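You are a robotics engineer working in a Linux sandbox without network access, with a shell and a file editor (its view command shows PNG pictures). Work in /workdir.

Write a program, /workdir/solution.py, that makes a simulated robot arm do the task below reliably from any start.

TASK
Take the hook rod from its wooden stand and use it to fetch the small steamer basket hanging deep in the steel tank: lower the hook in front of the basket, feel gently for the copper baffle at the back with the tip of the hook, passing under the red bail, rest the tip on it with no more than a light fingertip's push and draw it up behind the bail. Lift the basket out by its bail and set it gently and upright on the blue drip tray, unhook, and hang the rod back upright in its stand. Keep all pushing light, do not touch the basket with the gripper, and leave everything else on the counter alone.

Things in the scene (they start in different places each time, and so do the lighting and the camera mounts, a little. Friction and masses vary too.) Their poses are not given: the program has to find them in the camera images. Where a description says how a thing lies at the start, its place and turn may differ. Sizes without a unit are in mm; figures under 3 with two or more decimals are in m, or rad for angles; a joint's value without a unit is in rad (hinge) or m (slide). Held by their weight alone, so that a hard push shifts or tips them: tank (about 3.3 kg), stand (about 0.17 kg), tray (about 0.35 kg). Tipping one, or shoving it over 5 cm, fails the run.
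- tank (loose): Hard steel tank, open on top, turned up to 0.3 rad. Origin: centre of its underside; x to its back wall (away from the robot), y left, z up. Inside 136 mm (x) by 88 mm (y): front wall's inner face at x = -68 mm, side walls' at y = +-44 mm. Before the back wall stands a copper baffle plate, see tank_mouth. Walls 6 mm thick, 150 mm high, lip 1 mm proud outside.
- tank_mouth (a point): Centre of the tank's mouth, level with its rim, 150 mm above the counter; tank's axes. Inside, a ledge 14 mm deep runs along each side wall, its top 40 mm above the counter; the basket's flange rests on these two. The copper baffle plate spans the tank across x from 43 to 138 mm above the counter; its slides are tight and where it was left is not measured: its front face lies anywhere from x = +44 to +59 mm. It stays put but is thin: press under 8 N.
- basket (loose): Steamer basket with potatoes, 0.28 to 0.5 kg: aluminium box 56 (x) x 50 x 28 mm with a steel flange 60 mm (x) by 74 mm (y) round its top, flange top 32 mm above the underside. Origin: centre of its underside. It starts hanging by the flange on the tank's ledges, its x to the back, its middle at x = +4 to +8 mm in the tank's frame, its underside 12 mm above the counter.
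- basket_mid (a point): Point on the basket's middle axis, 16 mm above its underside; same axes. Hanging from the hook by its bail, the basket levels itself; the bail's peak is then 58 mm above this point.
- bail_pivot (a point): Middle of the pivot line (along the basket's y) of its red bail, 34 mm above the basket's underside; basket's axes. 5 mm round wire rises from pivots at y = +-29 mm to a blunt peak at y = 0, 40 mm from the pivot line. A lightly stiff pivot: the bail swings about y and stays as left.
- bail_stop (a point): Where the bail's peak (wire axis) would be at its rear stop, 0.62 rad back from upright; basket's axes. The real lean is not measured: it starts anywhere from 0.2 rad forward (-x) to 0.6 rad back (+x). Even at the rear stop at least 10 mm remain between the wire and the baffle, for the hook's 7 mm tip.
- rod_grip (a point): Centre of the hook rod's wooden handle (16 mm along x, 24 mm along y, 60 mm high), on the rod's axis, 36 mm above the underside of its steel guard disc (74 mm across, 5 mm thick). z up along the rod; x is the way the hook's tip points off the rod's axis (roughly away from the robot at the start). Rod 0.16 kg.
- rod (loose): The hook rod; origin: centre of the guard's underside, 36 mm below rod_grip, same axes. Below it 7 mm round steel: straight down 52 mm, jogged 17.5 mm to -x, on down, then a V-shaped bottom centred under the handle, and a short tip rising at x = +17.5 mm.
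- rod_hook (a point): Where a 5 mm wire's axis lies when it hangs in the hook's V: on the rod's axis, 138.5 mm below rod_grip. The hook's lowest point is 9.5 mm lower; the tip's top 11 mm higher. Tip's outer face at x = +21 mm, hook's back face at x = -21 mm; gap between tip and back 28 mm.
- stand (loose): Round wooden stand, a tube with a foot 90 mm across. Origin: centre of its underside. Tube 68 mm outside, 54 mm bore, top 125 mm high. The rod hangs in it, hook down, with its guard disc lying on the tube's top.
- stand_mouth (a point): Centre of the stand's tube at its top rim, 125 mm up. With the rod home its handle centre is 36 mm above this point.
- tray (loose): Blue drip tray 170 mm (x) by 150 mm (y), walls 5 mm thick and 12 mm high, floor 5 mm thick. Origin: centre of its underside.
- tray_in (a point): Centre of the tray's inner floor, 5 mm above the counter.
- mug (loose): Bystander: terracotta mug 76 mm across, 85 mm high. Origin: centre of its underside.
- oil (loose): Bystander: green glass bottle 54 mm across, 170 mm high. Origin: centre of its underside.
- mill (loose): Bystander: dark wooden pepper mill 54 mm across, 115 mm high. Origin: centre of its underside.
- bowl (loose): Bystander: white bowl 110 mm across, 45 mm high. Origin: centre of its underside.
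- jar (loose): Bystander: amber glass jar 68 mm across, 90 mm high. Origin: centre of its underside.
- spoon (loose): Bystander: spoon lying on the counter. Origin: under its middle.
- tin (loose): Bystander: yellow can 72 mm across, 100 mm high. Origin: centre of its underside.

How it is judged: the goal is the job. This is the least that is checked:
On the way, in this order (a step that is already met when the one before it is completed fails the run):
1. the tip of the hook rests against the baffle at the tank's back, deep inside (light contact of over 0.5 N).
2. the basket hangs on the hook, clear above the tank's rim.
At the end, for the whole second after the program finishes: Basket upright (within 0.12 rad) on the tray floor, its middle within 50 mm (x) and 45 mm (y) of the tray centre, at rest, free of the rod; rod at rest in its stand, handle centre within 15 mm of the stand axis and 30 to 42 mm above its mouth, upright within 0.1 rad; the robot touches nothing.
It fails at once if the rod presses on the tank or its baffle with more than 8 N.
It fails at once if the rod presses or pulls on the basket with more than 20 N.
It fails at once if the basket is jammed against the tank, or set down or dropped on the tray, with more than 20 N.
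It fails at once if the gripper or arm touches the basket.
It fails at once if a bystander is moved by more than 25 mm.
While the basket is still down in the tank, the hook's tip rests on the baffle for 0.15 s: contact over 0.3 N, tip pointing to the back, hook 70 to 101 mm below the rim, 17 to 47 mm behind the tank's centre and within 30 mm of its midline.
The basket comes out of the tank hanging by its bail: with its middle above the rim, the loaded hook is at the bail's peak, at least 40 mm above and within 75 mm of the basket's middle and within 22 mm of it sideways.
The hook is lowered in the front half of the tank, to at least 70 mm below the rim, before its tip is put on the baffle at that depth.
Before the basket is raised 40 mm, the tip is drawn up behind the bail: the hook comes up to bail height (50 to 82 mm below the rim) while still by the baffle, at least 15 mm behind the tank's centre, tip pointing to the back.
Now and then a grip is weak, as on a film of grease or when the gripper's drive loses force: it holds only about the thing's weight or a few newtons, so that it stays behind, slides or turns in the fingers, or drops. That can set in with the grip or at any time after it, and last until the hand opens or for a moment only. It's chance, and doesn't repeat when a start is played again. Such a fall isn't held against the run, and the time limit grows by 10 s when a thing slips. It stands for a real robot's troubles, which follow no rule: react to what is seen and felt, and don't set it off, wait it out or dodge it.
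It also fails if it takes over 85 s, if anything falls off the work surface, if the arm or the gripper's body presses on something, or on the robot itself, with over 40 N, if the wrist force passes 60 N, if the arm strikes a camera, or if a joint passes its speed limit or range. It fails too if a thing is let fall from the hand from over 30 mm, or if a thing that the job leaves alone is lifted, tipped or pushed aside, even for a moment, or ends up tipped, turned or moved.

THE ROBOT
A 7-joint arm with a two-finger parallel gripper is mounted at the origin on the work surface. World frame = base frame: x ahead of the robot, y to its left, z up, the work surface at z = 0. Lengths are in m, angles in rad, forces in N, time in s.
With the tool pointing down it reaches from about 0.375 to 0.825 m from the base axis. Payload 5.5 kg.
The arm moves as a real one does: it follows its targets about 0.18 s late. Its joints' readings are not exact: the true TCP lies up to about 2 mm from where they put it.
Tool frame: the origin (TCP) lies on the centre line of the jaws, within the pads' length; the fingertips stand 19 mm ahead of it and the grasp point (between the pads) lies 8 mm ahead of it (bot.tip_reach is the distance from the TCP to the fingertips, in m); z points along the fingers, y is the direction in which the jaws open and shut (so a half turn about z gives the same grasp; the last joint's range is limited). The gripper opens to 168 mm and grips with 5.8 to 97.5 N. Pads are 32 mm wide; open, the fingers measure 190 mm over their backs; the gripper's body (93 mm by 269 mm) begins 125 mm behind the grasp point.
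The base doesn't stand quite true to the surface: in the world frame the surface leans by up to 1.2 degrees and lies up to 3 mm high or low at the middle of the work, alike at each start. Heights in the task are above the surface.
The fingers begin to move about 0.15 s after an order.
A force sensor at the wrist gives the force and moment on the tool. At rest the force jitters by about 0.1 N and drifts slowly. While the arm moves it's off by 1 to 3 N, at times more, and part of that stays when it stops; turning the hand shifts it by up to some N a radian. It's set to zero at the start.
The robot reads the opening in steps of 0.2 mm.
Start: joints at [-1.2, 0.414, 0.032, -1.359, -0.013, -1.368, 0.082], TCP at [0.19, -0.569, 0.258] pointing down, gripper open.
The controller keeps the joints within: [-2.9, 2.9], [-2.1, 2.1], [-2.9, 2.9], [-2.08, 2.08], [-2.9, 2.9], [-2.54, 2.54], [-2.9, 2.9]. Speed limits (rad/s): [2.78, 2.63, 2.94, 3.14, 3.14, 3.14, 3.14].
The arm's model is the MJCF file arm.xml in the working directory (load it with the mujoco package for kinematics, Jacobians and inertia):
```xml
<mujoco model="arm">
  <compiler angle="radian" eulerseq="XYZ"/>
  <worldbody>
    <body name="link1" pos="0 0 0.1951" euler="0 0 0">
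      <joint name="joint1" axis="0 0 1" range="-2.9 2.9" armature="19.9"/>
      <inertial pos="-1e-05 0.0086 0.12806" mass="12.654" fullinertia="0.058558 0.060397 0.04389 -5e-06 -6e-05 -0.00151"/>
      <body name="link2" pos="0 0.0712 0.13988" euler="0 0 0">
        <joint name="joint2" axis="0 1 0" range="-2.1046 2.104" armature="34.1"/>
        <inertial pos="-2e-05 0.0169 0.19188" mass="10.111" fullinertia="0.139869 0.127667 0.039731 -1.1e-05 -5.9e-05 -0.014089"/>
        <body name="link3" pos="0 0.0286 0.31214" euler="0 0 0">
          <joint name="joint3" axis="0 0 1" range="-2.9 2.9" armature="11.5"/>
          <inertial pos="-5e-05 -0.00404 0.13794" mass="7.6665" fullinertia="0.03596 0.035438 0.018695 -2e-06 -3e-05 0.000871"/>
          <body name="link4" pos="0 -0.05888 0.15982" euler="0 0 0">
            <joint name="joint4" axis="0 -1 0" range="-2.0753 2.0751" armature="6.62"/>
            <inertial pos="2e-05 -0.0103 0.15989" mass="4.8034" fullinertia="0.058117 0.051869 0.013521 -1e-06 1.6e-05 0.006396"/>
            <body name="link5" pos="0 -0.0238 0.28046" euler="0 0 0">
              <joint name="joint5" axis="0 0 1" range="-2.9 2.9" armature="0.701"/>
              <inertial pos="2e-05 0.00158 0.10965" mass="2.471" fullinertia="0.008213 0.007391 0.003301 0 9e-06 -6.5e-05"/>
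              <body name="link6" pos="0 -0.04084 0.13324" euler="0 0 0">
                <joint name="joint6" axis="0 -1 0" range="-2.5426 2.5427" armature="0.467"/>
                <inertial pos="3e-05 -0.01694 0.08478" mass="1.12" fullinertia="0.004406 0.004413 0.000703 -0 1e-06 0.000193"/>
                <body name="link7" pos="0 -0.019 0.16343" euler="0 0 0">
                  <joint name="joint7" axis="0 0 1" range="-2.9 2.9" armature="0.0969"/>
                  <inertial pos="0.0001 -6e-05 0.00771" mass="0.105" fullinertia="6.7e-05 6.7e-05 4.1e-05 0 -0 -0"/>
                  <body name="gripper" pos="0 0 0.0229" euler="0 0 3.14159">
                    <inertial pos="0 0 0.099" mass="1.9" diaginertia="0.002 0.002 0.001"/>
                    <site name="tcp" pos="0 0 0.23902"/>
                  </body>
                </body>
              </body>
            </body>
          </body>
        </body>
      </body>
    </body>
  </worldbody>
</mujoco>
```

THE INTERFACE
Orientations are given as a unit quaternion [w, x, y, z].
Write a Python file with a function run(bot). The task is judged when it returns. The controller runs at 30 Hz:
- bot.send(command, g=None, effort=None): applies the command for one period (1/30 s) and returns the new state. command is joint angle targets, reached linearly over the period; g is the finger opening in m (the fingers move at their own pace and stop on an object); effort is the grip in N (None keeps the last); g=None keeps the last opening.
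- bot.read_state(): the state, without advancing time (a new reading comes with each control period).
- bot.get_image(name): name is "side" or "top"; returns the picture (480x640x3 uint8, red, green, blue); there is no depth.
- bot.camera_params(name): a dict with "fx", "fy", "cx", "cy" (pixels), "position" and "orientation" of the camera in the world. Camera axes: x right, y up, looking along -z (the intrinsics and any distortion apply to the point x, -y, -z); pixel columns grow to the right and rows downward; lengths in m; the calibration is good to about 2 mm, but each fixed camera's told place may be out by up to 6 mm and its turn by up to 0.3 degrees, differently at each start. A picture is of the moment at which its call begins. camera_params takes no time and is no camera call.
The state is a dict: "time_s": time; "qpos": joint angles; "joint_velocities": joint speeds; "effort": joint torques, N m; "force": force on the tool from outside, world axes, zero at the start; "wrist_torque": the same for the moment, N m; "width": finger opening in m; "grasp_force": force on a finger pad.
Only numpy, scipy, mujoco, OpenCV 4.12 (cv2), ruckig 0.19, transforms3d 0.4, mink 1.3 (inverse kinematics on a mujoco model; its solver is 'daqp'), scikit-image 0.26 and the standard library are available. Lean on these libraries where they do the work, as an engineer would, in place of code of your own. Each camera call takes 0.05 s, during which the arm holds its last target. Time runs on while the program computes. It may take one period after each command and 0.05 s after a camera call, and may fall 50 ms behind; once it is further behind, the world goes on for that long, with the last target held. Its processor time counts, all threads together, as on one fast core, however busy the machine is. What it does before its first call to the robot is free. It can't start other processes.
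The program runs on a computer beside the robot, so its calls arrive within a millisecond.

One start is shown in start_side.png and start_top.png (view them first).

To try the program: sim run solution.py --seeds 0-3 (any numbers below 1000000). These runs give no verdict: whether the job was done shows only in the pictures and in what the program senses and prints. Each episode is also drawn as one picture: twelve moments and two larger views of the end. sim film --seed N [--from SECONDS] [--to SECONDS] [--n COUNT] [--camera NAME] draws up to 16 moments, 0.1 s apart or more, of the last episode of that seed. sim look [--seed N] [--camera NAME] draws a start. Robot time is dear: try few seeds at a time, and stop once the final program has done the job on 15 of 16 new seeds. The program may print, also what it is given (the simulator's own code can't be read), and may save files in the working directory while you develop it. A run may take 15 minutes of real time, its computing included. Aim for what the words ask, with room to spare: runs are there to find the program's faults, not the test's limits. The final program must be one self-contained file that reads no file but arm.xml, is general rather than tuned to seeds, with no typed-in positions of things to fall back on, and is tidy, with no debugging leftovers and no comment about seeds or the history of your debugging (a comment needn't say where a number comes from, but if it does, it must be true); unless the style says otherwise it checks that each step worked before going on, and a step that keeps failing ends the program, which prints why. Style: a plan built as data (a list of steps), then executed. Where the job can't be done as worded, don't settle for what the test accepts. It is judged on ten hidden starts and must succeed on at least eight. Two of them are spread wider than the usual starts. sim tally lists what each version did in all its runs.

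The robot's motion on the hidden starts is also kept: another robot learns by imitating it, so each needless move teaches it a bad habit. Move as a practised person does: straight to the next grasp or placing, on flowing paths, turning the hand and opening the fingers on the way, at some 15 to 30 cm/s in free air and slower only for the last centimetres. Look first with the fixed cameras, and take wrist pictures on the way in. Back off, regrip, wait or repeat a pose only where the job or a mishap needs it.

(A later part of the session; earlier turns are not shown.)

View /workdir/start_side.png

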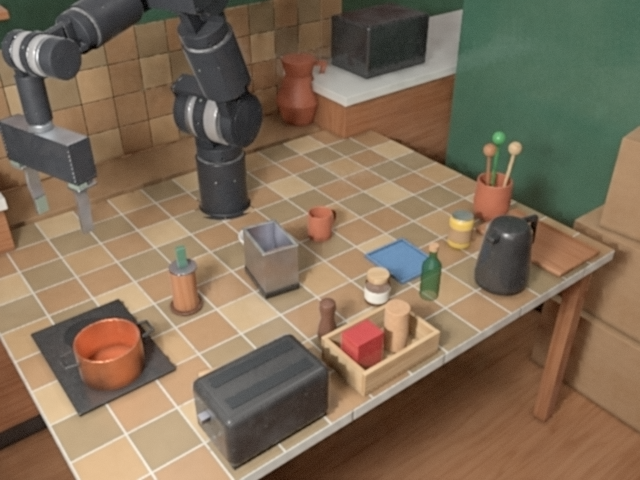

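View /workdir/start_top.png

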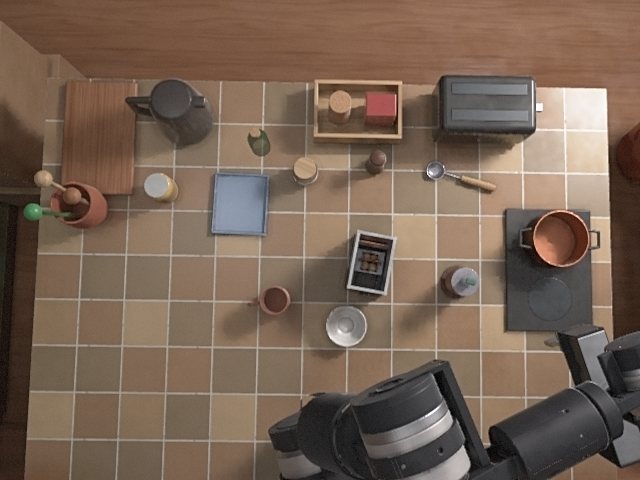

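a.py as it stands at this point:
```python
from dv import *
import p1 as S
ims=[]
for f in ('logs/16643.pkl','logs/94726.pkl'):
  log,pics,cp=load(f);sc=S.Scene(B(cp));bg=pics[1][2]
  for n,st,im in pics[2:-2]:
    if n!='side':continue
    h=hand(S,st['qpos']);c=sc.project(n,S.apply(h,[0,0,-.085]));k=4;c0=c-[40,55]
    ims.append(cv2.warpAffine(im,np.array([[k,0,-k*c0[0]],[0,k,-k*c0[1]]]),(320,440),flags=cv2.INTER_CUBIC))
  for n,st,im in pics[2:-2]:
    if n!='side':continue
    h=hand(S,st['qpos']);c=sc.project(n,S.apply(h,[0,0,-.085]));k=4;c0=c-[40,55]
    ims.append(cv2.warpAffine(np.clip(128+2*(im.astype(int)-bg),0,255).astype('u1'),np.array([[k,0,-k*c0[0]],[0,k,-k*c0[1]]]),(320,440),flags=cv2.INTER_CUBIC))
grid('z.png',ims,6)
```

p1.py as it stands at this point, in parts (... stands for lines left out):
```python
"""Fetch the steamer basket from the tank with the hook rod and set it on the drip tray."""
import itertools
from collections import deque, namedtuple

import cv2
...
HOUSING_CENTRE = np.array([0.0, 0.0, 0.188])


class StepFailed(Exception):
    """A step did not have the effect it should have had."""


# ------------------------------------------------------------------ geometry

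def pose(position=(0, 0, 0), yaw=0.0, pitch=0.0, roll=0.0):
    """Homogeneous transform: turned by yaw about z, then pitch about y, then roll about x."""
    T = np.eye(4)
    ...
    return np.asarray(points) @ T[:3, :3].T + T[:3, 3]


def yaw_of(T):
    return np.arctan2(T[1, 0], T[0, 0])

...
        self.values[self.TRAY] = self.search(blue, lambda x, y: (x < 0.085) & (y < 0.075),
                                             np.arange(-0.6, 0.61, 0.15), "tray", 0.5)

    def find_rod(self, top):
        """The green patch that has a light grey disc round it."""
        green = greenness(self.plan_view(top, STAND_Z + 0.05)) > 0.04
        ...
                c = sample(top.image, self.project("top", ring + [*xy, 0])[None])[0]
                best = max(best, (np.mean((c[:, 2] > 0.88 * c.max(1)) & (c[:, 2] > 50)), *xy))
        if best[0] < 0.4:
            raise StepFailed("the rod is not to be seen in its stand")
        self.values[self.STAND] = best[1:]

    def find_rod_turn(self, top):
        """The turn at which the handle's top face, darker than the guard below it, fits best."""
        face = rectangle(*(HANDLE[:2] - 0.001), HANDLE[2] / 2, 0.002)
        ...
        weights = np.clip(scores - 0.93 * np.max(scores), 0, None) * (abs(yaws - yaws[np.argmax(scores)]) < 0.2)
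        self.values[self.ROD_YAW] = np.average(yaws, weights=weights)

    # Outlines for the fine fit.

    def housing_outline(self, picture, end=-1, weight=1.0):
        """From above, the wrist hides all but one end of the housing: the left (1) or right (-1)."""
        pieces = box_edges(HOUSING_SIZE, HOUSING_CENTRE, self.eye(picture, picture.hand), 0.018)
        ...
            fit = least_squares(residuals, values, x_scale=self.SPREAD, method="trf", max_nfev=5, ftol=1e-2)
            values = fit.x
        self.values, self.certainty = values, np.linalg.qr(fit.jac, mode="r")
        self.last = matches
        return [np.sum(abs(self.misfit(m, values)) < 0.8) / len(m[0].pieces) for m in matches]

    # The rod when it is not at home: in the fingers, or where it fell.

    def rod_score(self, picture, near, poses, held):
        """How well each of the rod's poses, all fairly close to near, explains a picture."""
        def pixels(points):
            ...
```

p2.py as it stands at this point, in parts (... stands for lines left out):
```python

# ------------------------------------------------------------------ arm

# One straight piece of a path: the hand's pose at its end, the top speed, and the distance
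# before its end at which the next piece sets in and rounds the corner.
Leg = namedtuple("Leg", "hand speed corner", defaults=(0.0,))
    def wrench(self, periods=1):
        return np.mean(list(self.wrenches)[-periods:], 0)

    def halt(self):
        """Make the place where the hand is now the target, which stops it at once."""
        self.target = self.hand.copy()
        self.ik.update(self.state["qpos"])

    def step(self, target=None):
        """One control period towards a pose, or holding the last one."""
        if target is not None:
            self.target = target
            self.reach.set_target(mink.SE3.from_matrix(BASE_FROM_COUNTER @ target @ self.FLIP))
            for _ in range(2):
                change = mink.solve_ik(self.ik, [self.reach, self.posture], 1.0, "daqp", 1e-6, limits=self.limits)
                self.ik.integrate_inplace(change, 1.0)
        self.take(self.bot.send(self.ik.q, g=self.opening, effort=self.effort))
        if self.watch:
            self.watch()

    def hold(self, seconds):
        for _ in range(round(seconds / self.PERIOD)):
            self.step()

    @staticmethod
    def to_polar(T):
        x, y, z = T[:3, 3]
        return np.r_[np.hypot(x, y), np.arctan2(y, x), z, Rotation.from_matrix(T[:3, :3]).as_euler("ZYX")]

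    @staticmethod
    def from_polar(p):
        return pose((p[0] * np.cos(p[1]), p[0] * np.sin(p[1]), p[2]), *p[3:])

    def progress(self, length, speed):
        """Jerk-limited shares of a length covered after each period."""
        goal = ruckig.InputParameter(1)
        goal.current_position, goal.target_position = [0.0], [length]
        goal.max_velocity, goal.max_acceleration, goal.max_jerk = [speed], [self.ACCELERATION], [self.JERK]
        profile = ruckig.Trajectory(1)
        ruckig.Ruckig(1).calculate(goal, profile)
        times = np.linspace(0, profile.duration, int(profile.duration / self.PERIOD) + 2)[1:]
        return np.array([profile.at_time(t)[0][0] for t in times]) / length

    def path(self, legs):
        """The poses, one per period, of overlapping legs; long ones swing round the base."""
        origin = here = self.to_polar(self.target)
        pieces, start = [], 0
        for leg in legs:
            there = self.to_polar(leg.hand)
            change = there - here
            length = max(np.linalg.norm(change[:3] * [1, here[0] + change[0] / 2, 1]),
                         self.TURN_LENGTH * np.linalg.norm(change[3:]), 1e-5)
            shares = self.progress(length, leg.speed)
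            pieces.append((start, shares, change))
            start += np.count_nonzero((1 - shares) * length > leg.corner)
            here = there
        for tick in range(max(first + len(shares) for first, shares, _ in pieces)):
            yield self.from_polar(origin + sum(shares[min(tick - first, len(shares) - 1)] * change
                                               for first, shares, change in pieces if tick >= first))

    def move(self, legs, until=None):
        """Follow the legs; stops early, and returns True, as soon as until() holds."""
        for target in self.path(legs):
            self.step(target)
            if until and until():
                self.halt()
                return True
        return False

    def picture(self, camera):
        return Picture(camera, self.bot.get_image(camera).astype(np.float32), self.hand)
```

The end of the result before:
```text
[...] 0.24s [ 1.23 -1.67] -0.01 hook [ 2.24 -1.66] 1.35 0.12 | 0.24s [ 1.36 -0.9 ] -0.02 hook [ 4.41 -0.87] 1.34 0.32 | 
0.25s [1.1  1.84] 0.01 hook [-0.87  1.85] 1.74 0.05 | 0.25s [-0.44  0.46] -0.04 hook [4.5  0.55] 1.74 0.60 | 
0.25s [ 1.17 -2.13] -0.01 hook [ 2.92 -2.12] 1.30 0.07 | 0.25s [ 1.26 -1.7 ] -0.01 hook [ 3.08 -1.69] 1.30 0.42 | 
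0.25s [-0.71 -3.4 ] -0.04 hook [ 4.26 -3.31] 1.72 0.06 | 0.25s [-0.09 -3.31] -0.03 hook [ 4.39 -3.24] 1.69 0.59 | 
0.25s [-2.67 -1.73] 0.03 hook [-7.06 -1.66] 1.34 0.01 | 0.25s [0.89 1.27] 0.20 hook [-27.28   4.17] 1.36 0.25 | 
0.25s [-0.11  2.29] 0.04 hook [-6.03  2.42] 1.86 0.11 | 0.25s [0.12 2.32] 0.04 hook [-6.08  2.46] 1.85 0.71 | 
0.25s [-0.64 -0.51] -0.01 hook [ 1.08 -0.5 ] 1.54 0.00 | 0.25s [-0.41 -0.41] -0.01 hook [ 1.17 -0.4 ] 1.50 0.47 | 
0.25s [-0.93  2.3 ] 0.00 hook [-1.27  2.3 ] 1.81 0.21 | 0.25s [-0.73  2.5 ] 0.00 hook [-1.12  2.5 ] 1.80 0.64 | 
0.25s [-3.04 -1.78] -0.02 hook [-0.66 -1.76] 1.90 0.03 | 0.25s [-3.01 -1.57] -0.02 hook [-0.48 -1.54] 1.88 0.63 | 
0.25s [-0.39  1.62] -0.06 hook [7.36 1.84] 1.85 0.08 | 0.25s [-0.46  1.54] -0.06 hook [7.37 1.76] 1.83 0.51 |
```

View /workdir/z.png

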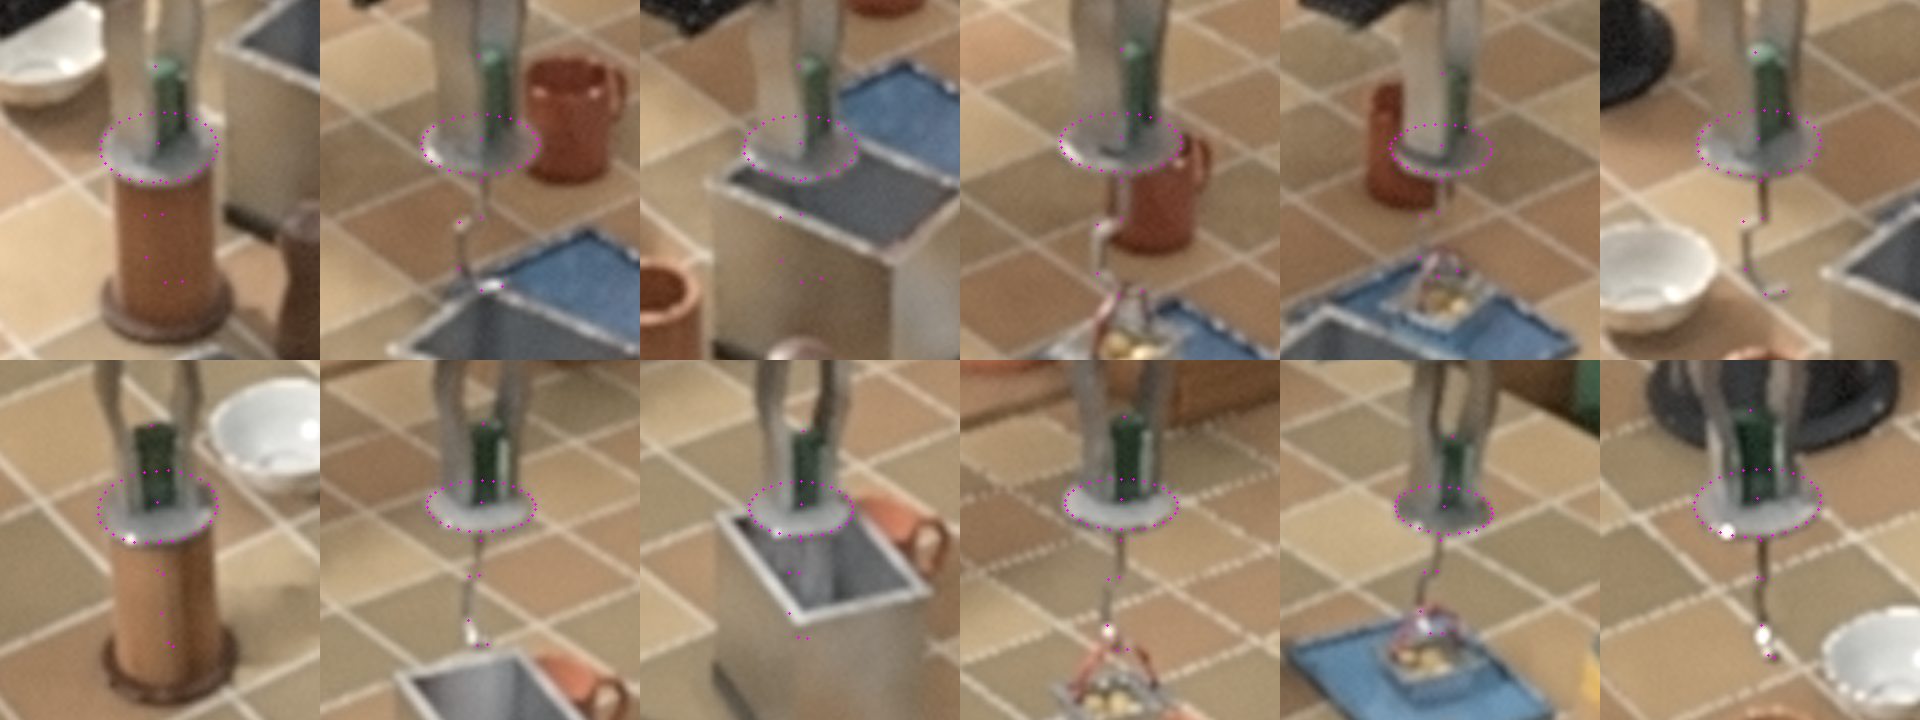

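```bash
cd /workdir; python - <<'E'
s=open('p1.py').read()
s=s.replace('''class StepFailed(Exception):
    """A step did not have the effect it should have had."""
''','''class StepFailed(Exception):
    """A step did not have the effect it should have had."""


class Slipped(StepFailed):
    """The grip has gone weak, or the rod has moved in the fingers or left them."""
''')
s=s.replace('''def yaw_of(T):''','''def raised(T, height):
    return pose((0, 0, height)) @ T


def yaw_of(T):''')
# rod turn for any resting pose
a=s.index("    def find_rod_turn");b=s.index("    # Outlines for the fine fit.")
s=s[:a]+'''    def handle_turn(self, top, rod):
        """The turn about the rod's axis at which the handle's top face, darker than the guard, fits best."""
        face = rectangle(*(HANDLE[:2] - 0.001), HANDLE[2] / 2, 0.002)
        grid = np.arange(-1.5, 1.6, 0.25)
        shifts = np.stack(np.meshgrid(grid, grid), -1).reshape(-1, 1, 2)
        red = np.ascontiguousarray(top.image[..., 0])
        turns, scores = np.arange(-1.1, 1.11, 0.02), []
        for turn in turns:
            uv = self.project("top", apply(rod @ pose(yaw=turn), face))
            middle, normal = uv.mean(1), normals_of(uv)
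            outward = 0.7 * normal * np.sign((normal * (middle - middle.mean(0))).sum(1))[:, None]
            step = sample(red, middle + outward + shifts) - sample(red, middle - outward + shifts)
            scores.append(step.mean(1).max())
        near_peak = abs(turns - turns[np.argmax(scores)]) < 0.2
        return np.average(turns, weights=np.clip(scores - 0.93 * np.max(scores), 1e-9, None) * near_peak)

'''+s[b:]
a=s.index("    def find_rod(");b=s.index("    def handle_turn")
s=s[:a]+'''    def find_handle(self, top):
        """Where the rod stands more or less upright: the green patch with a light grey disc round it."""
        green = greenness(self.plan_view(top, STAND_Z + 0.05)) > 0.04
        _, _, stats, centres = cv2.connectedComponentsWithStats(green.astype(np.uint8))
        ring = np.concatenate([circle(r, STAND_Z + 0.005, 24)[:, 0] for r in (0.024, 0.030)])
        best = (0.0,)
        for area, centre in zip(stats[1:, cv2.CC_STAT_AREA], centres[1:]):
            if 30 < area < 350:
                xy = self.AREA[0] + centre[::-1] * self.GRID
                c = sample(top.image, self.project("top", ring + [*xy, 0])[None])[0]
                best = max(best, (np.mean((c[:, 2] > 0.88 * c.max(1)) & (c[:, 2] > 50)), *xy))
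        if best[0] < 0.4:
            raise StepFailed("no upright rod is to be seen")
        return np.array(best[1:])

'''+s[b:]
s=s.replace("        self.last = matches\n","")
s=s.replace('''    def housing_outline(''','''    def survey(self, top, side):
        """Find everything in the first two pictures; the hand in them ties the cameras to the arm."""
        self.values, self.certainty = np.zeros(len(self.SPREAD)), np.diag(1 / np.array(self.SPREAD))
        self.backdrop = side.image
        self.find_tank(top)
        self.find_tray(top)
        self.values[self.STAND] = self.find_handle(top)
        shares = self.refine([self.tank_outline(top), self.guard_outline(top)], (3, 3, 0))
        if min(shares) < 0.4:
            raise StepFailed("the tank's rim or the rod's guard does not fit the top picture")
        self.refine([self.tank_outline(side), self.guard_outline(side),
                     self.housing_outline(side, 1, 0.5), self.housing_outline(top, 1, 0.5)], (8, 3, 0))
        self.values[self.ROD_YAW] = self.handle_turn(top, self.rod_at_home())

    def housing_outline(''')
s=s.replace("    # Outlines for the fine fit.\n","    # The fine fit: model outlines are laid on the edges in the pictures.\n")
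s=s.replace('''    def rod_score(self''','''    def tray_is_filled(self, top):
        """Whether something that is not blue covers the middle of the tray."""
        spots = apply(self.tray(), circle(0.018, 0.035, 16)[:, 0])
        colours = sample(top.image, self.project("top", spots)[None])[0]
        return np.mean(colours[:, 2] > 1.15 * colours[:, 0]) < 0.5

    def rod_score(self''').replace("    # The rod when it is not at home: in the fingers, or where it fell.\n","    # Later looks: the basket on the tray, and the rod in the fingers or where it has fallen.\n")
open('p1.py','w').write(s)

s=open('p2.py').read()
a=s.index("    def halt(");
s=s[:a]+'''    def halt(self):
        """Drop what is left of the path and make the place where the hand is now the goal."""
        self.goal, self.under_way = self.to_polar(self.hand), []
        self.ik.update(self.state["qpos"])

    def step(self, goal=None):
        """One control period: along the legs under way, or straight to a goal close by."""
        if goal is not None:
            self.goal = self.to_polar(goal)
        target = self.goal - sum(left.popleft() * change for left, change in self.under_way)
        self.under_way = [leg for leg in self.under_way if leg[0]]
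        self.reach.set_target(mink.SE3.from_matrix(BASE_FROM_COUNTER @ self.from_polar(target) @ self.FLIP))
        for _ in range(2):
            change = mink.solve_ik(self.ik, [self.reach, self.posture], 1.0, "daqp", 1e-6, limits=self.limits)
            self.ik.integrate_inplace(change, 1.0)
        self.take(self.bot.send(self.ik.q, g=self.opening, effort=self.effort))
        if self.watch:
            self.watch()

    def hold(self, seconds, until=None):
        for _ in range(round(seconds / self.PERIOD)):
            self.step()
            if until and until():
                break

    @staticmethod
    def to_polar(T):
        """Radius, bearing, height, yaw, pitch, roll: long legs swing round the base."""
        x, y, z = T[:3, 3]
        return np.r_[np.hypot(x, y), np.arctan2(y, x), z, Rotation.from_matrix(T[:3, :3]).as_euler("ZYX")]

    @staticmethod
    def from_polar(p):
        return pose((p[0] * np.cos(p[1]), p[0] * np.sin(p[1]), p[2]), *p[3:])

    def shares_left(self, length, speed):
        """The share of a length still to go after each period of a jerk-limited move."""
        goal = ruckig.InputParameter(1)
        goal.current_position, goal.target_position = [length], [0.0]
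        goal.max_velocity, goal.max_acceleration, goal.max_jerk = [speed], [self.ACCELERATION], [self.JERK]
        profile = ruckig.Trajectory(1)
        ruckig.Ruckig(1).calculate(goal, profile)
        times = np.linspace(0, profile.duration, int(profile.duration / self.PERIOD) + 2)[1:]
        return deque(profile.at_time(t)[0][0] / length for t in times)

    def move(self, hand, speed, corner=0.0, until=None):
        """Add a leg to the path and follow it until only corner is left, for the next leg to round off.

        Halts, and returns True, as soon as until() holds.
        """
        goal = self.to_polar(hand)
        change = goal - self.goal
        length = max(np.linalg.norm(change[:3] * [1, goal[0] - change[0] / 2, 1]),
                     self.TURN_LENGTH * np.linalg.norm(change[3:]), 1e-5)
        left = self.shares_left(length, speed)
        self.goal = goal
        self.under_way.append((left, change))
        while left and (not corner or left[0] * length > corner):
            self.step()
            if until and until():
                self.halt()
                return True
        return False

    def picture(self, camera):
        return Picture(camera, self.bot.get_image(camera).astype(np.float32), self.hand)
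'''
a=s.index("# One straight piece");b=s.index("class Arm")
s=s[:a]+s[b:]
s=s.replace("maxlen=30","maxlen=60")
open('p2.py','w').write(s)
E
cat > p3.py <<'E'


# ------------------------------------------------------------------ the job

GRIP, LIGHT_GRIP = 80.0, 8.0
OPEN = 0.055
IN_HAND = pose((0, 0, 0.006))      # the handle's centre in the hand: fingertips 6 mm above the guard
TIP_LEVER = 0.39                   # from the wrist sensor to the hook's tip
TOUCH, REST = 1.1, 1.5             # pushes on the baffle: found at the first, kept at the second

# Places of the hook's V in the tank's or the tray's frame.
TRAVEL_Z = 0.195                   # the bare hook clears everything on the counter
CARRY_Z = 0.256                    # so does the basket under it
ENTRY_X = -0.037                   # midway between the front wall and the bail at its most forward
PASS_Z = 0.058                     # the hook clears the flange and its tip clears the bail
BAFFLE_X = (0.023, 0.038)          # the tip meets the baffle somewhere in between
BEHIND_BAIL_Z = 0.074              # the tip stands above the wire at its lowest lean
BASKET_X, PEAK_Z = 0.006, 0.087    # the upright bail's peak
HANGING_Z = 0.108                  # the basket is off its ledges
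LANDING_Z, FREE_Z = 0.079, 0.058   # on the tray: the basket lands; the tip is below the wire
CLEAR_X = -0.036                   # the tip is out from under the bail


class Job:
    """The steps of the plan, and the ways back into it after a mishap."""

    def __init__(self, bot, model):
        self.arm, self.scene = Arm(bot, model), Scene(bot)
        self.arm.watch = self.watch_grip
        self.rod = None                    # where the rod rests while it is not held
        self.in_hand = None                # its pose in the hand while it is
        self.in_doubt = False              # it has slipped, so in_hand is known only from a picture
        self.halts_on = ()                 # the grip faults that interrupt what is being done
        self.unloaded = None               # the wrist's reading with the bare rod
        self.pass_z = PASS_Z

    # Helpers.

    def hand_for(self, frame, x, z):
        """The hand's pose that holds the rod upright with its hook at (x, 0, z) of a frame."""
        return frame @ pose((x, 0, z - HOOK_Z)) @ np.linalg.inv(self.in_hand)

    def hook_to(self, frame, x, z, speed, corner=0.0, until=None):
        return self.arm.move(self.hand_for(frame, x, z), speed, corner, until)

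    def hook_in(self, frame):
        return apply(np.linalg.inv(frame) @ self.arm.hand @ self.in_hand, (0, 0, HOOK_Z))

    def stand(self):
        return raised(self.scene.rod_at_home(), GUARD_Z - STAND_Z)

    def tray(self):
        """The tray's centre, turned as the basket is when it leaves the tank."""
        return pose(self.scene.tray()[:3, 3], yaw_of(self.scene.tank()))

    def upthrust(self, periods=1):
        """The upward force on the rod: positive when it presses on something, negative when loaded."""
        return (self.arm.wrench(periods) - self.unloaded)[2]

    def push(self):
        """The push of the hook's tip; the wrist's moment shows it far more cleanly than its force."""
        return (self.arm.wrench() - self.unloaded)[3:] @ self.arm.hand[:3, 1] / TIP_LEVER

    def bumped(self):
        return self.upthrust() > 8.0

    def grip_fault(self):
        if self.arm.state["width"] < 0.6 * HANDLE[1]:
            return "lost"
        return "weak" if self.arm.state["grasp_force"] < 0.7 * GRIP else None

    def watch_grip(self):
        fault = self.grip_fault() if self.halts_on else None
        self.in_doubt |= fault is not None
        if fault in self.halts_on:
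            raise Slipped(f"the grip is {fault}")

    def close_fingers(self, effort):
        self.arm.opening, self.arm.effort = 0.0, effort
        self.arm.hold(1.0, until=lambda: self.arm.state["grasp_force"] > 0.8 * effort)
        if abs(self.arm.state["width"] - HANDLE[1]) > 0.006:
            raise Slipped("the fingers did not close on the handle")

    def open_fingers(self):
        self.arm.opening = OPEN
        self.arm.hold(1.0, until=lambda: self.arm.state["width"] > OPEN - 0.015)

    def glance_at_rod(self):
        """A quick look, taken on the move, at whether the rod is still where it was in the fingers."""
        side = self.arm.picture("side")
        expected = side.hand @ self.in_hand
        seen, _, gain = self.scene.fit_rod([side], expected, (0, 0, 0.015, 0, 0.12, 0), True, rounds=2, count=100)
        shift = apply(np.linalg.inv(expected) @ seen, (0, 0, HOOK_Z)) - (0, 0, HOOK_Z)
        if gain > 0.25 and (abs(shift[2]) > 0.005 or abs(shift[0]) > 0.012):
            self.in_doubt = True
            raise Slipped("the rod has moved in the fingers")

    def measure_rod(self, tilt=0.15):
        """With the hand at rest, measure how the rod sits in it; returns whether it has moved."""
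        side = self.arm.picture("side")
        expected = side.hand @ self.in_hand
        seen, _, gain = self.scene.fit_rod([side], expected, (0.003, 0, 0.018, 0, tilt, 0), True, rounds=6)
        if gain > 0.15:
            self.in_hand = np.linalg.inv(side.hand) @ seen
        return gain > 0.15

    def see_rod_in_stand(self):
        side = self.arm.picture("side")
        near = pose(self.scene.rod_at_home()[:3, 3], yaw_of(self.arm.hand))
        self.rod, score, _ = self.scene.fit_rod([side], near, (0.005, 0.005, 0, 0, 0, 0), False, rounds=4, count=150)
        return score > 0.8

    # The steps.

    def look(self):
        self.scene.survey(self.arm.picture("top"), self.arm.picture("side"))
        self.rod = self.scene.rod_at_home()

    def reach_for_rod(self):
        self.arm.opening = OPEN
        self.arm.move(raised(self.rod @ np.linalg.inv(IN_HAND), 0.095), 0.3, corner=0.06)

    def grip_rod(self):
        arm, scene = self.arm, self.scene
        self.unloaded = arm.wrench(15)
        if arm.move(self.rod @ np.linalg.inv(IN_HAND), 0.15, until=self.bumped):
            raise StepFailed("the fingers met something on their way down")
        arm.opening, arm.effort = 0.0, GRIP
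        arm.hold(0.25)
        before = scene.rod_at_home()
        scene.refine([scene.housing_outline(arm.picture(camera)) for camera in ("top", "side")], (2, 0))
        self.rod = scene.rod_at_home() @ np.linalg.inv(before) @ self.rod
        self.close_fingers(GRIP)
        self.in_hand = pose(apply(np.linalg.inv(arm.hand), self.rod[:3, 3]) * [1, 0, 1])
        self.in_doubt = False

    def draw_rod_out(self):
        self.arm.move(raised(self.arm.from_polar(self.arm.goal), TRAVEL_Z - (STAND_Z - GUARD_Z + HOOK_Z)), 0.25, corner=0.055)

    def carry_to_tank(self):
        self.hook_to(self.scene.tank(), ENTRY_X, TRAVEL_Z, 0.3, corner=0.025)
        self.glance_at_rod()

    def lower_in_front(self):
        tank = self.scene.tank()
        if (self.hook_to(tank, ENTRY_X, self.pass_z + 0.008, 0.16, corner=0.004, until=self.bumped)
                or self.hook_to(tank, ENTRY_X, self.pass_z, 0.03, until=self.bumped)):
            raise StepFailed("the hook met something on its way down")
        self.arm.hold(self.arm.LAG)

    def feel_for_baffle(self):
        arm, tank = self.arm, self.scene.tank()
        self.unloaded = arm.wrench(3)
        slack = 0.012 if self.in_doubt else 0.005
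        touched = self.hook_to(tank, BAFFLE_X[0] - slack, self.pass_z, 0.04, corner=0.001,
                               until=lambda: self.push() > TOUCH or self.upthrust() > 5.0)
        if not touched:
            self.unloaded[:3] = arm.wrench(20)[:3]
            touched = self.hook_to(tank, BAFFLE_X[1] + slack, self.pass_z, 0.007, until=lambda: self.push() > TOUCH)
        if not touched:
            raise Slipped("the tip felt no baffle, so the rod must be giving way in the fingers")
        x = self.hook_in(tank)[0]
        if x < BAFFLE_X[0] - slack:
            self.pass_z += 0.004 if x < -0.005 else -0.003
            raise StepFailed("the hook was stopped short of the baffle")
        if np.mean(self.press_on_baffle(np.full(12, self.pass_z))) < 0.6:
            raise StepFailed("the tip did not stay on the baffle")

    def press_on_baffle(self, heights):
        """Take the hook through the heights, one per period, with a light push; returns the pushes."""
        tank, pushes = self.scene.tank(), []
        x = apply(np.linalg.inv(tank) @ self.arm.from_polar(self.arm.goal) @ self.in_hand, (0, 0, HOOK_Z))[0]
        for z in heights:
            x += np.clip(4e-5 * (REST - self.push()), -3e-4, 1e-4)
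            self.arm.step(self.hand_for(tank, x, z))
            pushes.append(self.push())
        return pushes

    def draw_tip_up(self):
        rise = np.linspace(0, 1, 40) ** 1.5
        self.press_on_baffle(self.pass_z + (BEHIND_BAIL_Z - self.pass_z) * rise)

    def take_weight(self):
        tank = self.scene.tank()
        if (self.hook_to(tank, BASKET_X, PEAK_Z, 0.04, corner=0.004, until=self.snagged)
                or self.hook_to(tank, BASKET_X, HANGING_Z, 0.04, corner=0.001, until=self.snagged)):
            raise StepFailed("the basket is caught in the tank")
        self.glance_at_rod()
        if self.upthrust(4) > -1.5:
            self.pass_z = max(self.pass_z - 0.002, PASS_Z - 0.003)
            raise StepFailed("the hook came up empty")

    def snagged(self):
        return self.upthrust() < -11.0

    def lift_basket(self):
        if self.hook_to(self.scene.tank(), BASKET_X, CARRY_Z, 0.16, corner=0.02, until=self.snagged):
            raise StepFailed("the basket is caught in the tank")

    def carry_to_tray(self):
        self.hook_to(self.tray(), 0, CARRY_Z, 0.25, corner=0.04)
        if self.upthrust(45) > -1.2:
            raise StepFailed("the basket is no longer on the hook")
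        self.glance_at_rod()

    def set_basket_down(self):
        tray = self.tray()
        if (self.hook_to(tray, 0, LANDING_Z + 0.008, 0.2, corner=0.004, until=self.bumped)
                or self.hook_to(tray, 0, FREE_Z, 0.04, until=self.bumped)):
            raise StepFailed("the rod is pressing on the basket")
        if self.upthrust(4) < -2.0:
            raise StepFailed("the basket still hangs on the hook")

    def unhook(self):
        tray = self.tray()
        self.hook_to(tray, CLEAR_X, FREE_Z, 0.08, corner=0.003)
        self.hook_to(tray, CLEAR_X, TRAVEL_Z, 0.25, corner=0.02)
        if self.upthrust(24) < -2.5:
            raise StepFailed("the basket has come up with the hook")

    def carry_to_stand(self):
        self.hook_to(self.stand(), 0, TRAVEL_Z, 0.3, corner=0.025)
        self.glance_at_rod()

    def hang_rod(self):
        arm, stand, seat = self.arm, self.stand(), STAND_Z - GUARD_Z + HOOK_Z
        slack, speed = (0.007, 0.08) if self.in_doubt else (0.003, 0.18)
        if self.hook_in(stand)[2] > seat + slack and self.hook_to(stand, 0, seat + slack, speed, until=self.bumped):
            raise StepFailed("the rod did not go down into the stand")
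        arm.hold(arm.LAG)
        free = self.upthrust(2)
        seated = self.hook_to(stand, 0, seat - slack, 0.005, until=lambda: self.upthrust() > max(free, 0) + 2.0)
        if not seated and not self.see_rod_in_stand():
            raise StepFailed("the guard did not come down on the stand")

    def let_go(self):
        self.open_fingers()
        self.arm.move(raised(self.arm.hand, 0.08), 0.2)

    def check_result(self):
        if not self.see_rod_in_stand():
            raise StepFailed("the rod is not to be seen in its stand")
        if not self.scene.tray_is_filled(self.arm.picture("top")):
            raise StepFailed("the basket is not to be seen on the tray")

    # Ways back into the plan; each returns the step to go on with.

    def retry_grip(self, failure):
        """Put the rod back in its stand, or find it if it has fallen, and take hold afresh."""
        arm = self.arm
        if isinstance(failure, Slipped) and self.grip_fault() != "lost" and self.in_hand is not None \
                and arm.hand[2, 3] > self.rod[2, 3] + 0.002:
            self.measure_rod()
            if self.hook_in(self.stand())[2] > STAND_Z:
                self.hook_to(self.stand(), 0, TRAVEL_Z, 0.25, corner=0.01, until=lambda: self.grip_fault() == "lost")
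            if self.grip_fault() != "lost":
                self.hang_rod()
        self.open_fingers()
        if self.see_rod_in_stand():
            if np.linalg.norm((arm.hand - self.rod)[:2, 3]) > 0.01:
                self.reach_for_rod()
            return Job.grip_rod
        return self.fetch_fallen_rod()

    def renew_grip(self, frame, x_range, z):
        """Open and close the fingers with the hook just above the basket, which catches the rod."""
        arm = self.arm
        x, _, height = self.hook_in(frame)
        if height > z - 0.003:
            self.hook_to(frame, x, z + 0.008, 0.08, corner=0.002, until=self.bumped)
            self.hook_to(frame, x, z, 0.015, until=self.bumped)
            self.hook_to(frame, np.clip(x, *x_range), z, 0.04)
        slide = IN_HAND[2, 3] - self.in_hand[2, 3]
        if slide > 0.008 and self.grip_fault() == "weak":
            arm.move(raised(arm.from_polar(arm.goal), -slide), 0.02,
                     until=lambda: self.grip_fault() != "weak" or self.upthrust() > 5.0)
        arm.hold(0.3)
        arm.opening = HANDLE[1] + 0.008
        arm.hold(0.15)
        arm.opening = 0.0
        arm.hold(0.25)
        self.close_fingers(GRIP)
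        self.measure_rod(tilt=0.06)
        self.in_doubt = True

    def retry_in_tank(self, failure):
        """Get a firm hold again if need be, and go back to where the bail can be hooked anew."""
        tank = self.scene.tank()
        if self.grip_fault() == "lost":
            return self.fetch_fallen_rod()
        moved = self.measure_rod()
        if moved or isinstance(failure, Slipped):
            self.in_doubt = True
            self.renew_grip(tank, (-0.010, 0.010), self.pass_z)
            self.hook_to(tank, self.hook_in(tank)[0], self.pass_z, 0.03)
            self.hook_to(tank, min(self.hook_in(tank)[0], 0.008), self.pass_z, 0.04)
        elif self.hook_in(tank)[2] > PEAK_Z + 0.012 and self.upthrust(4) > -1.5:
            self.hook_to(tank, ENTRY_X, self.hook_in(tank)[2] + 0.01, 0.08)
            return Job.lower_in_front
        else:
            self.hook_to(tank, self.hook_in(tank)[0], self.pass_z, 0.04, until=self.bumped)
            self.hook_to(tank, ENTRY_X, self.pass_z, 0.04)
        self.arm.hold(0.3)
        return Job.feel_for_baffle

    def fetch_fallen_rod(self):
        """Swing aside, find the rod where it leans in the tank or the stand, and take it by the handle."""
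        arm, scene, tank = self.arm, self.scene, self.scene.tank()
        self.open_fingers()
        aside = arm.to_polar(pose((*arm.hand[:2, 3], max(arm.hand[2, 3], 0.30)), yaw_of(arm.hand)))
        arm.move(arm.from_polar(aside), 0.25, corner=0.03)
        aside[1] = min(aside[1], arm.to_polar(tank)[1]) - 0.65
        arm.move(arm.from_polar(aside), 0.3)
        arm.hold(arm.LAG)
        top, side = arm.picture("top"), arm.picture("side")
        xy = scene.find_handle(top)
        rod, _, _ = scene.fit_rod([top, side], pose((*xy, 0.175), yaw_of(tank)), (0.008, 0.008, 0.018, 0.15, 0.2, 0), False)
        self.rod = rod @ pose(yaw=scene.handle_turn(top, rod))
        if np.linalg.norm(xy - self.stand()[:2, 3]) < 0.03:
            self.rod = pose((*rod[:2, 3], scene.rod_at_home()[2, 3]), yaw_of(self.rod))
            return Job.reach_for_rod
        x, y, _ = apply(np.linalg.inv(tank) @ self.rod, (0, 0, HOOK_Z))
        if abs(x) > 0.068 or abs(y) > 0.044:
            raise StepFailed("the rod has fallen where it cannot be taken up")

        self.in_hand, self.in_doubt = pose((0, 0, -0.002)), True
        grasp = self.rod @ np.linalg.inv(self.in_hand)
        arm.opening = OPEN - 0.008
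        arm.move(grasp @ pose((0, 0, 0.09)), 0.3, corner=0.02)
        if arm.move(grasp, 0.06, until=self.bumped):
            raise StepFailed("the fingers could not reach the fallen rod")
        arm.hold(arm.LAG)
        self.close_fingers(LIGHT_GRIP)
        self.hook_to(tank, np.clip(x, -0.045, 0.025), max(self.hook_in(tank)[2] + 0.003, self.pass_z), 0.03)
        self.close_fingers(GRIP)
        arm.hold(0.3)
        self.measure_rod(tilt=0.06)
        self.hook_to(tank, np.clip(x, ENTRY_X, 0.008), self.pass_z, 0.03, until=self.bumped)
        arm.hold(0.3)
        return Job.feel_for_baffle

    def remeasure(self, failure):
        if self.grip_fault() == "lost":
            raise StepFailed("the rod has fallen where it cannot be taken up")
        self.measure_rod()

    def retry_carry(self, failure):
        if not isinstance(failure, Slipped):
            raise failure
        self.remeasure(failure)
        self.hook_to(self.tray(), 0, CARRY_Z, 0.2, corner=0.02)
        return Job.set_basket_down

    def retry_on_tray(self, failure):
        self.remeasure(failure)
        tray = self.tray()
        if isinstance(failure, Slipped) and self.hook_in(tray)[2] < FREE_Z - 0.003:
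            self.renew_grip(tray, (-0.010, 0.010), FREE_Z)
            self.hook_to(tray, self.hook_in(tray)[0], FREE_Z, 0.03)
            return Job.unhook
        if self.upthrust(4) < -1.5 or self.hook_in(tray)[0] > CLEAR_X / 2:
            return Job.set_basket_down
        return Job.unhook

    def retry_hang(self, failure):
        """Measure the rod again above the stand, unless it has dropped home by itself."""
        if self.grip_fault() == "lost" and self.see_rod_in_stand():
            return Job.let_go
        self.remeasure(failure)
        if not isinstance(failure, Slipped):
            self.in_doubt = True
            self.hook_to(self.stand(), 0, TRAVEL_Z, 0.15)
            self.arm.hold(0.3)
            self.measure_rod()
        if self.hook_in(self.stand())[2] > STAND_Z:
            self.hook_to(self.stand(), 0, TRAVEL_Z, 0.25, corner=0.01)
        return Job.hang_rod


# A step's action, the grip faults that interrupt it, and its way back into the plan (None: just repeat it).
Step = namedtuple("Step", "action halts_on recovery")
ANY, LOSS = ("weak", "lost"), ("lost",)

PLAN = [
    Step(Job.look, (), None),
    Step(Job.reach_for_rod, (), None),
    Step(Job.grip_rod, (), Job.retry_grip),
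    Step(Job.draw_rod_out, ANY, Job.retry_grip),
    Step(Job.carry_to_tank, ANY, Job.retry_grip),
    Step(Job.lower_in_front, ANY, Job.retry_in_tank),
    Step(Job.feel_for_baffle, ANY, Job.retry_in_tank),
    Step(Job.draw_tip_up, ANY, Job.retry_in_tank),
    Step(Job.take_weight, ANY, Job.retry_in_tank),
    Step(Job.lift_basket, ANY, Job.retry_in_tank),
    Step(Job.carry_to_tray, LOSS, Job.retry_carry),
    Step(Job.set_basket_down, LOSS, Job.retry_on_tray),
    Step(Job.unhook, LOSS, Job.retry_on_tray),
    Step(Job.carry_to_stand, LOSS, Job.retry_hang),
    Step(Job.hang_rod, LOSS, Job.retry_hang),
    Step(Job.let_go, (), None),
    Step(Job.check_result, (), None),
]
ATTEMPTS = 3


def execute(job, plan):
    actions, failures, index = [step.action for step in plan], Counter(), 0
    while index < len(plan):
        step = plan[index]
        name = step.action.__name__.replace("_", " ")
        try:
            job.halts_on = step.halts_on
            step.action(job)
            index += 1
        except StepFailed as failure:
            print(f"{job.arm.state['time_s']:.1f} s, {name}: {failure}")
            job.halts_on = ()
            job.arm.halt()
            job.arm.hold(0.3)
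            failures[index] += 1
            if failures[index] == ATTEMPTS:
                raise StepFailed(f"'{name}' failed {ATTEMPTS} times: {failure}") from failure
            if step.recovery:
                index = actions.index(step.recovery(job, failure))


def run(bot):
    model = mujoco.MjModel.from_xml_path("arm.xml")
    try:
        execute(Job(bot, model), PLAN)
        print("Done: the basket is on the tray and the rod is in its stand.")
    except StepFailed as failure:
        print(f"Stopped: {failure}")
E
sed -i 's/from collections import deque, namedtuple/from collections import Counter, deque, namedtuple/' p1.py
cat >> wrap.py <<'E'


def _trace():
    fr=Scene.fit_rod
    def fit(s,pics,near,spread,held,**k):
        r=fr(s,pics,near,spread,held,**k);E=np.linalg.inv(near)@r[0]
        print('   %.1f fit held=%d d=%s rot=%s score %.2f gain %.2f'%(NOW(),held,(E[:3,3]*1e3).round(1),Rotation.from_matrix(E[:3,:3]).as_rotvec().round(2),r[1],r[2]));return r
    Scene.fit_rod=fit
    pb=Job.press_on_baffle
    def p(s,h):
        r=pb(s,h);print('   %.1f press x=%.1f'%(NOW(),s.hook_in(s.scene.tank())[0]*1e3),np.round(r[::4],1),'max %.1f'%max(r));return r
    Job.press_on_baffle=p
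    up=Job.upthrust
    def u(s,n=1):
        r=up(s,n)
        if n>2: print('   %.1f up(%d) %.1f'%(NOW(),n,r),end='')
        return r
    Job.upthrust=u
_trace()
E
cat > mk.sh <<'E'
cat p1.py p2.py p3.py > solution.py; cat solution.py wrap.py > dev.py
E
sh mk.sh; rm logs/*; sim run dev.py --seeds 3-6
```

```text
seed 3: ran (26.84 s, 0.17 s of it while the program computed)
  peaks (forces smoothed over 0.04 s; joint_speed as a share of its limit): {'wrist_N': 8.91, 'joint_speed': 0.18}
  printed:
    logs/81132.pkl
       5.8 fit held=1 d=[ 0.   0.  -2.6] rot=[-0.    0.02  0.  ] score 1.66 gain 0.03
       10.6 press x=25.4 [1.5 1.9 1.9] max 1.9
       12.0 press x=25.4 [ 1.9  1.9  1.2  1.9  0.3  0.1 -0.   0.4  1.   1.3] max 1.9
       13.2 fit held=1 d=[0.  0.  2.3] rot=[-0.    0.06  0.  ] score 1.24 gain 0.09
       13.2 up(4) -3.3   15.5 up(45) -3.1   15.6 fit held=1 d=[0.  0.  1.3] rot=[0.   0.04 0.  ] score 1.80 gain 0.13
       17.6 up(4) -0.3   18.9 up(24) -0.6   21.9 fit held=1 d=[0. 0. 2.] rot=[-0.    0.04  0.  ] score 1.93 gain 0.07
       25.5 fit held=0 d=[-0.3  1.7  0. ] rot=[ 0.  0. -0.] score 1.17 gain 0.01
    Done: the basket is on the tray and the rod is in its stand.
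seed 4: ran (24.67 s, 0.17 s of it while the program computed)
  peaks (forces smoothed over 0.04 s; joint_speed as a share of its limit): {'wrist_N': 11.24, 'joint_speed': 0.27}
  printed:
    logs/81621.pkl
       5.3 fit held=1 d=[ 0.   0.  -0.1] rot=[ 0.    0.02 -0.  ] score 1.45 gain 0.02
       10.0 press x=24.7 [1.6 2.1 2.1] max 2.1
       11.3 press x=24.6 [ 2.1  1.7  0.6  1.6  0.5  0.1 -0.   0.8  1.2  1.7] max 2.1
       12.6 fit held=1 d=[ 0.   0.  -0.8] rot=[ 0. -0.  0.] score 1.02 gain 0.02
       12.6 up(4) -3.5   14.6 up(45) -3.0   14.7 fit held=1 d=[0.  0.  0.2] rot=[0.   0.03 0.  ] score 1.65 gain 0.03
       16.7 up(4) -0.5   18.0 up(24) -0.4   19.7 fit held=1 d=[-0.   0.  -0.1] rot=[ 0.    0.01 -0.  ] score 1.40 gain 0.01
       23.3 fit held=0 d=[ 0.1 -0.3  0. ] rot=[0. 0. 0.] score 1.24 gain 0.00
    Done: the basket is on the tray and the rod is in its stand.
seed 5: ran (29.57 s, 0.17 s of it while the program computed)
  peaks (forces smoothed over 0.04 s; joint_speed as a share of its limit): {'wrist_N': 9.25, 'joint_speed': 0.18}
  printed:
    logs/52510.pkl
       7.5 fit held=1 d=[-0.   0.   1.4] rot=[0.   0.02 0.  ] score 1.68 gain 0.03
       13.6 press x=34.1 [1.7 2.1 2.1] max 2.1
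       14.9 press x=34.2 [ 1.9  0.  -0.   0.3  0.5  0.7  1.6  1.9  2.2  2.3] max 2.3
       16.3 fit held=1 d=[0.  0.  1.1] rot=[ 0.   -0.02  0.  ] score 1.79 gain 0.13
       16.3 up(4) -3.6   18.8 up(45) -3.1   18.9 fit held=1 d=[0.  0.  1.7] rot=[ 0.   -0.03  0.  ] score 1.92 gain 0.03
       20.9 up(4) -0.3   22.2 up(24) -0.4   24.6 fit held=1 d=[-0.   0.   1.6] rot=[ 0.   -0.06 -0.  ] score 1.52 gain 0.13
       28.2 fit held=0 d=[-1.6  1.8  0. ] rot=[ 0.  0. -0.] score 1.26 gain 0.01
    Done: the basket is on the tray and the rod is in its stand.
seed 6: ran (28.4 s, 0.2 s of it while the program computed)
  peaks (forces smoothed over 0.04 s; joint_speed as a share of its limit): {'wrist_N': 13.73, 'joint_speed': 0.2}
  printed:
    logs/73283.pkl
       6.9 fit held=1 d=[-0.   0.  -0.6] rot=[ 0. -0.  0.] score 1.57 gain 0.01
       13.3 press x=36.5 [1.6 2.  2. ] max 2.0
       14.7 press x=36.3 [ 2.   2.   1.5  2.1  0.2  0.1 -0.   0.2  0.7  1.2] max 2.2
       16.2 fit held=1 d=[0.  0.  0.7] rot=[ 0.  0. -0.] score 1.29 gain 0.01
       16.2 up(4) -3.1   18.1 up(45) -3.5   18.2 fit held=1 d=[ 0.  -0.   1.8] rot=[-0.    0.01 -0.  ] score 1.79 gain 0.06
       20.2 up(4) 0.6   21.5 up(24) -0.5   23.5 fit held=1 d=[-0.   0.  -1.4] rot=[ 0.    0.01 -0.  ] score 1.64 gain 0.02
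       27.1 fit held=0 d=[ 0.9 -2.7  0. ] rot=[ 0.  0. -0.] score 1.04 gain 0.03
    Done: the basket is on the tray and the rod is in its stand.
seed 3 drawn, picture: /workdir/pics/film_24_3.png
seed 4 drawn, picture: /workdir/pics/film_24_4.png
seed 5 drawn, picture: /workdir/pics/film_24_5.png
seed 6 drawn, picture: /workdir/pics/film_24_6.png
4 run
```

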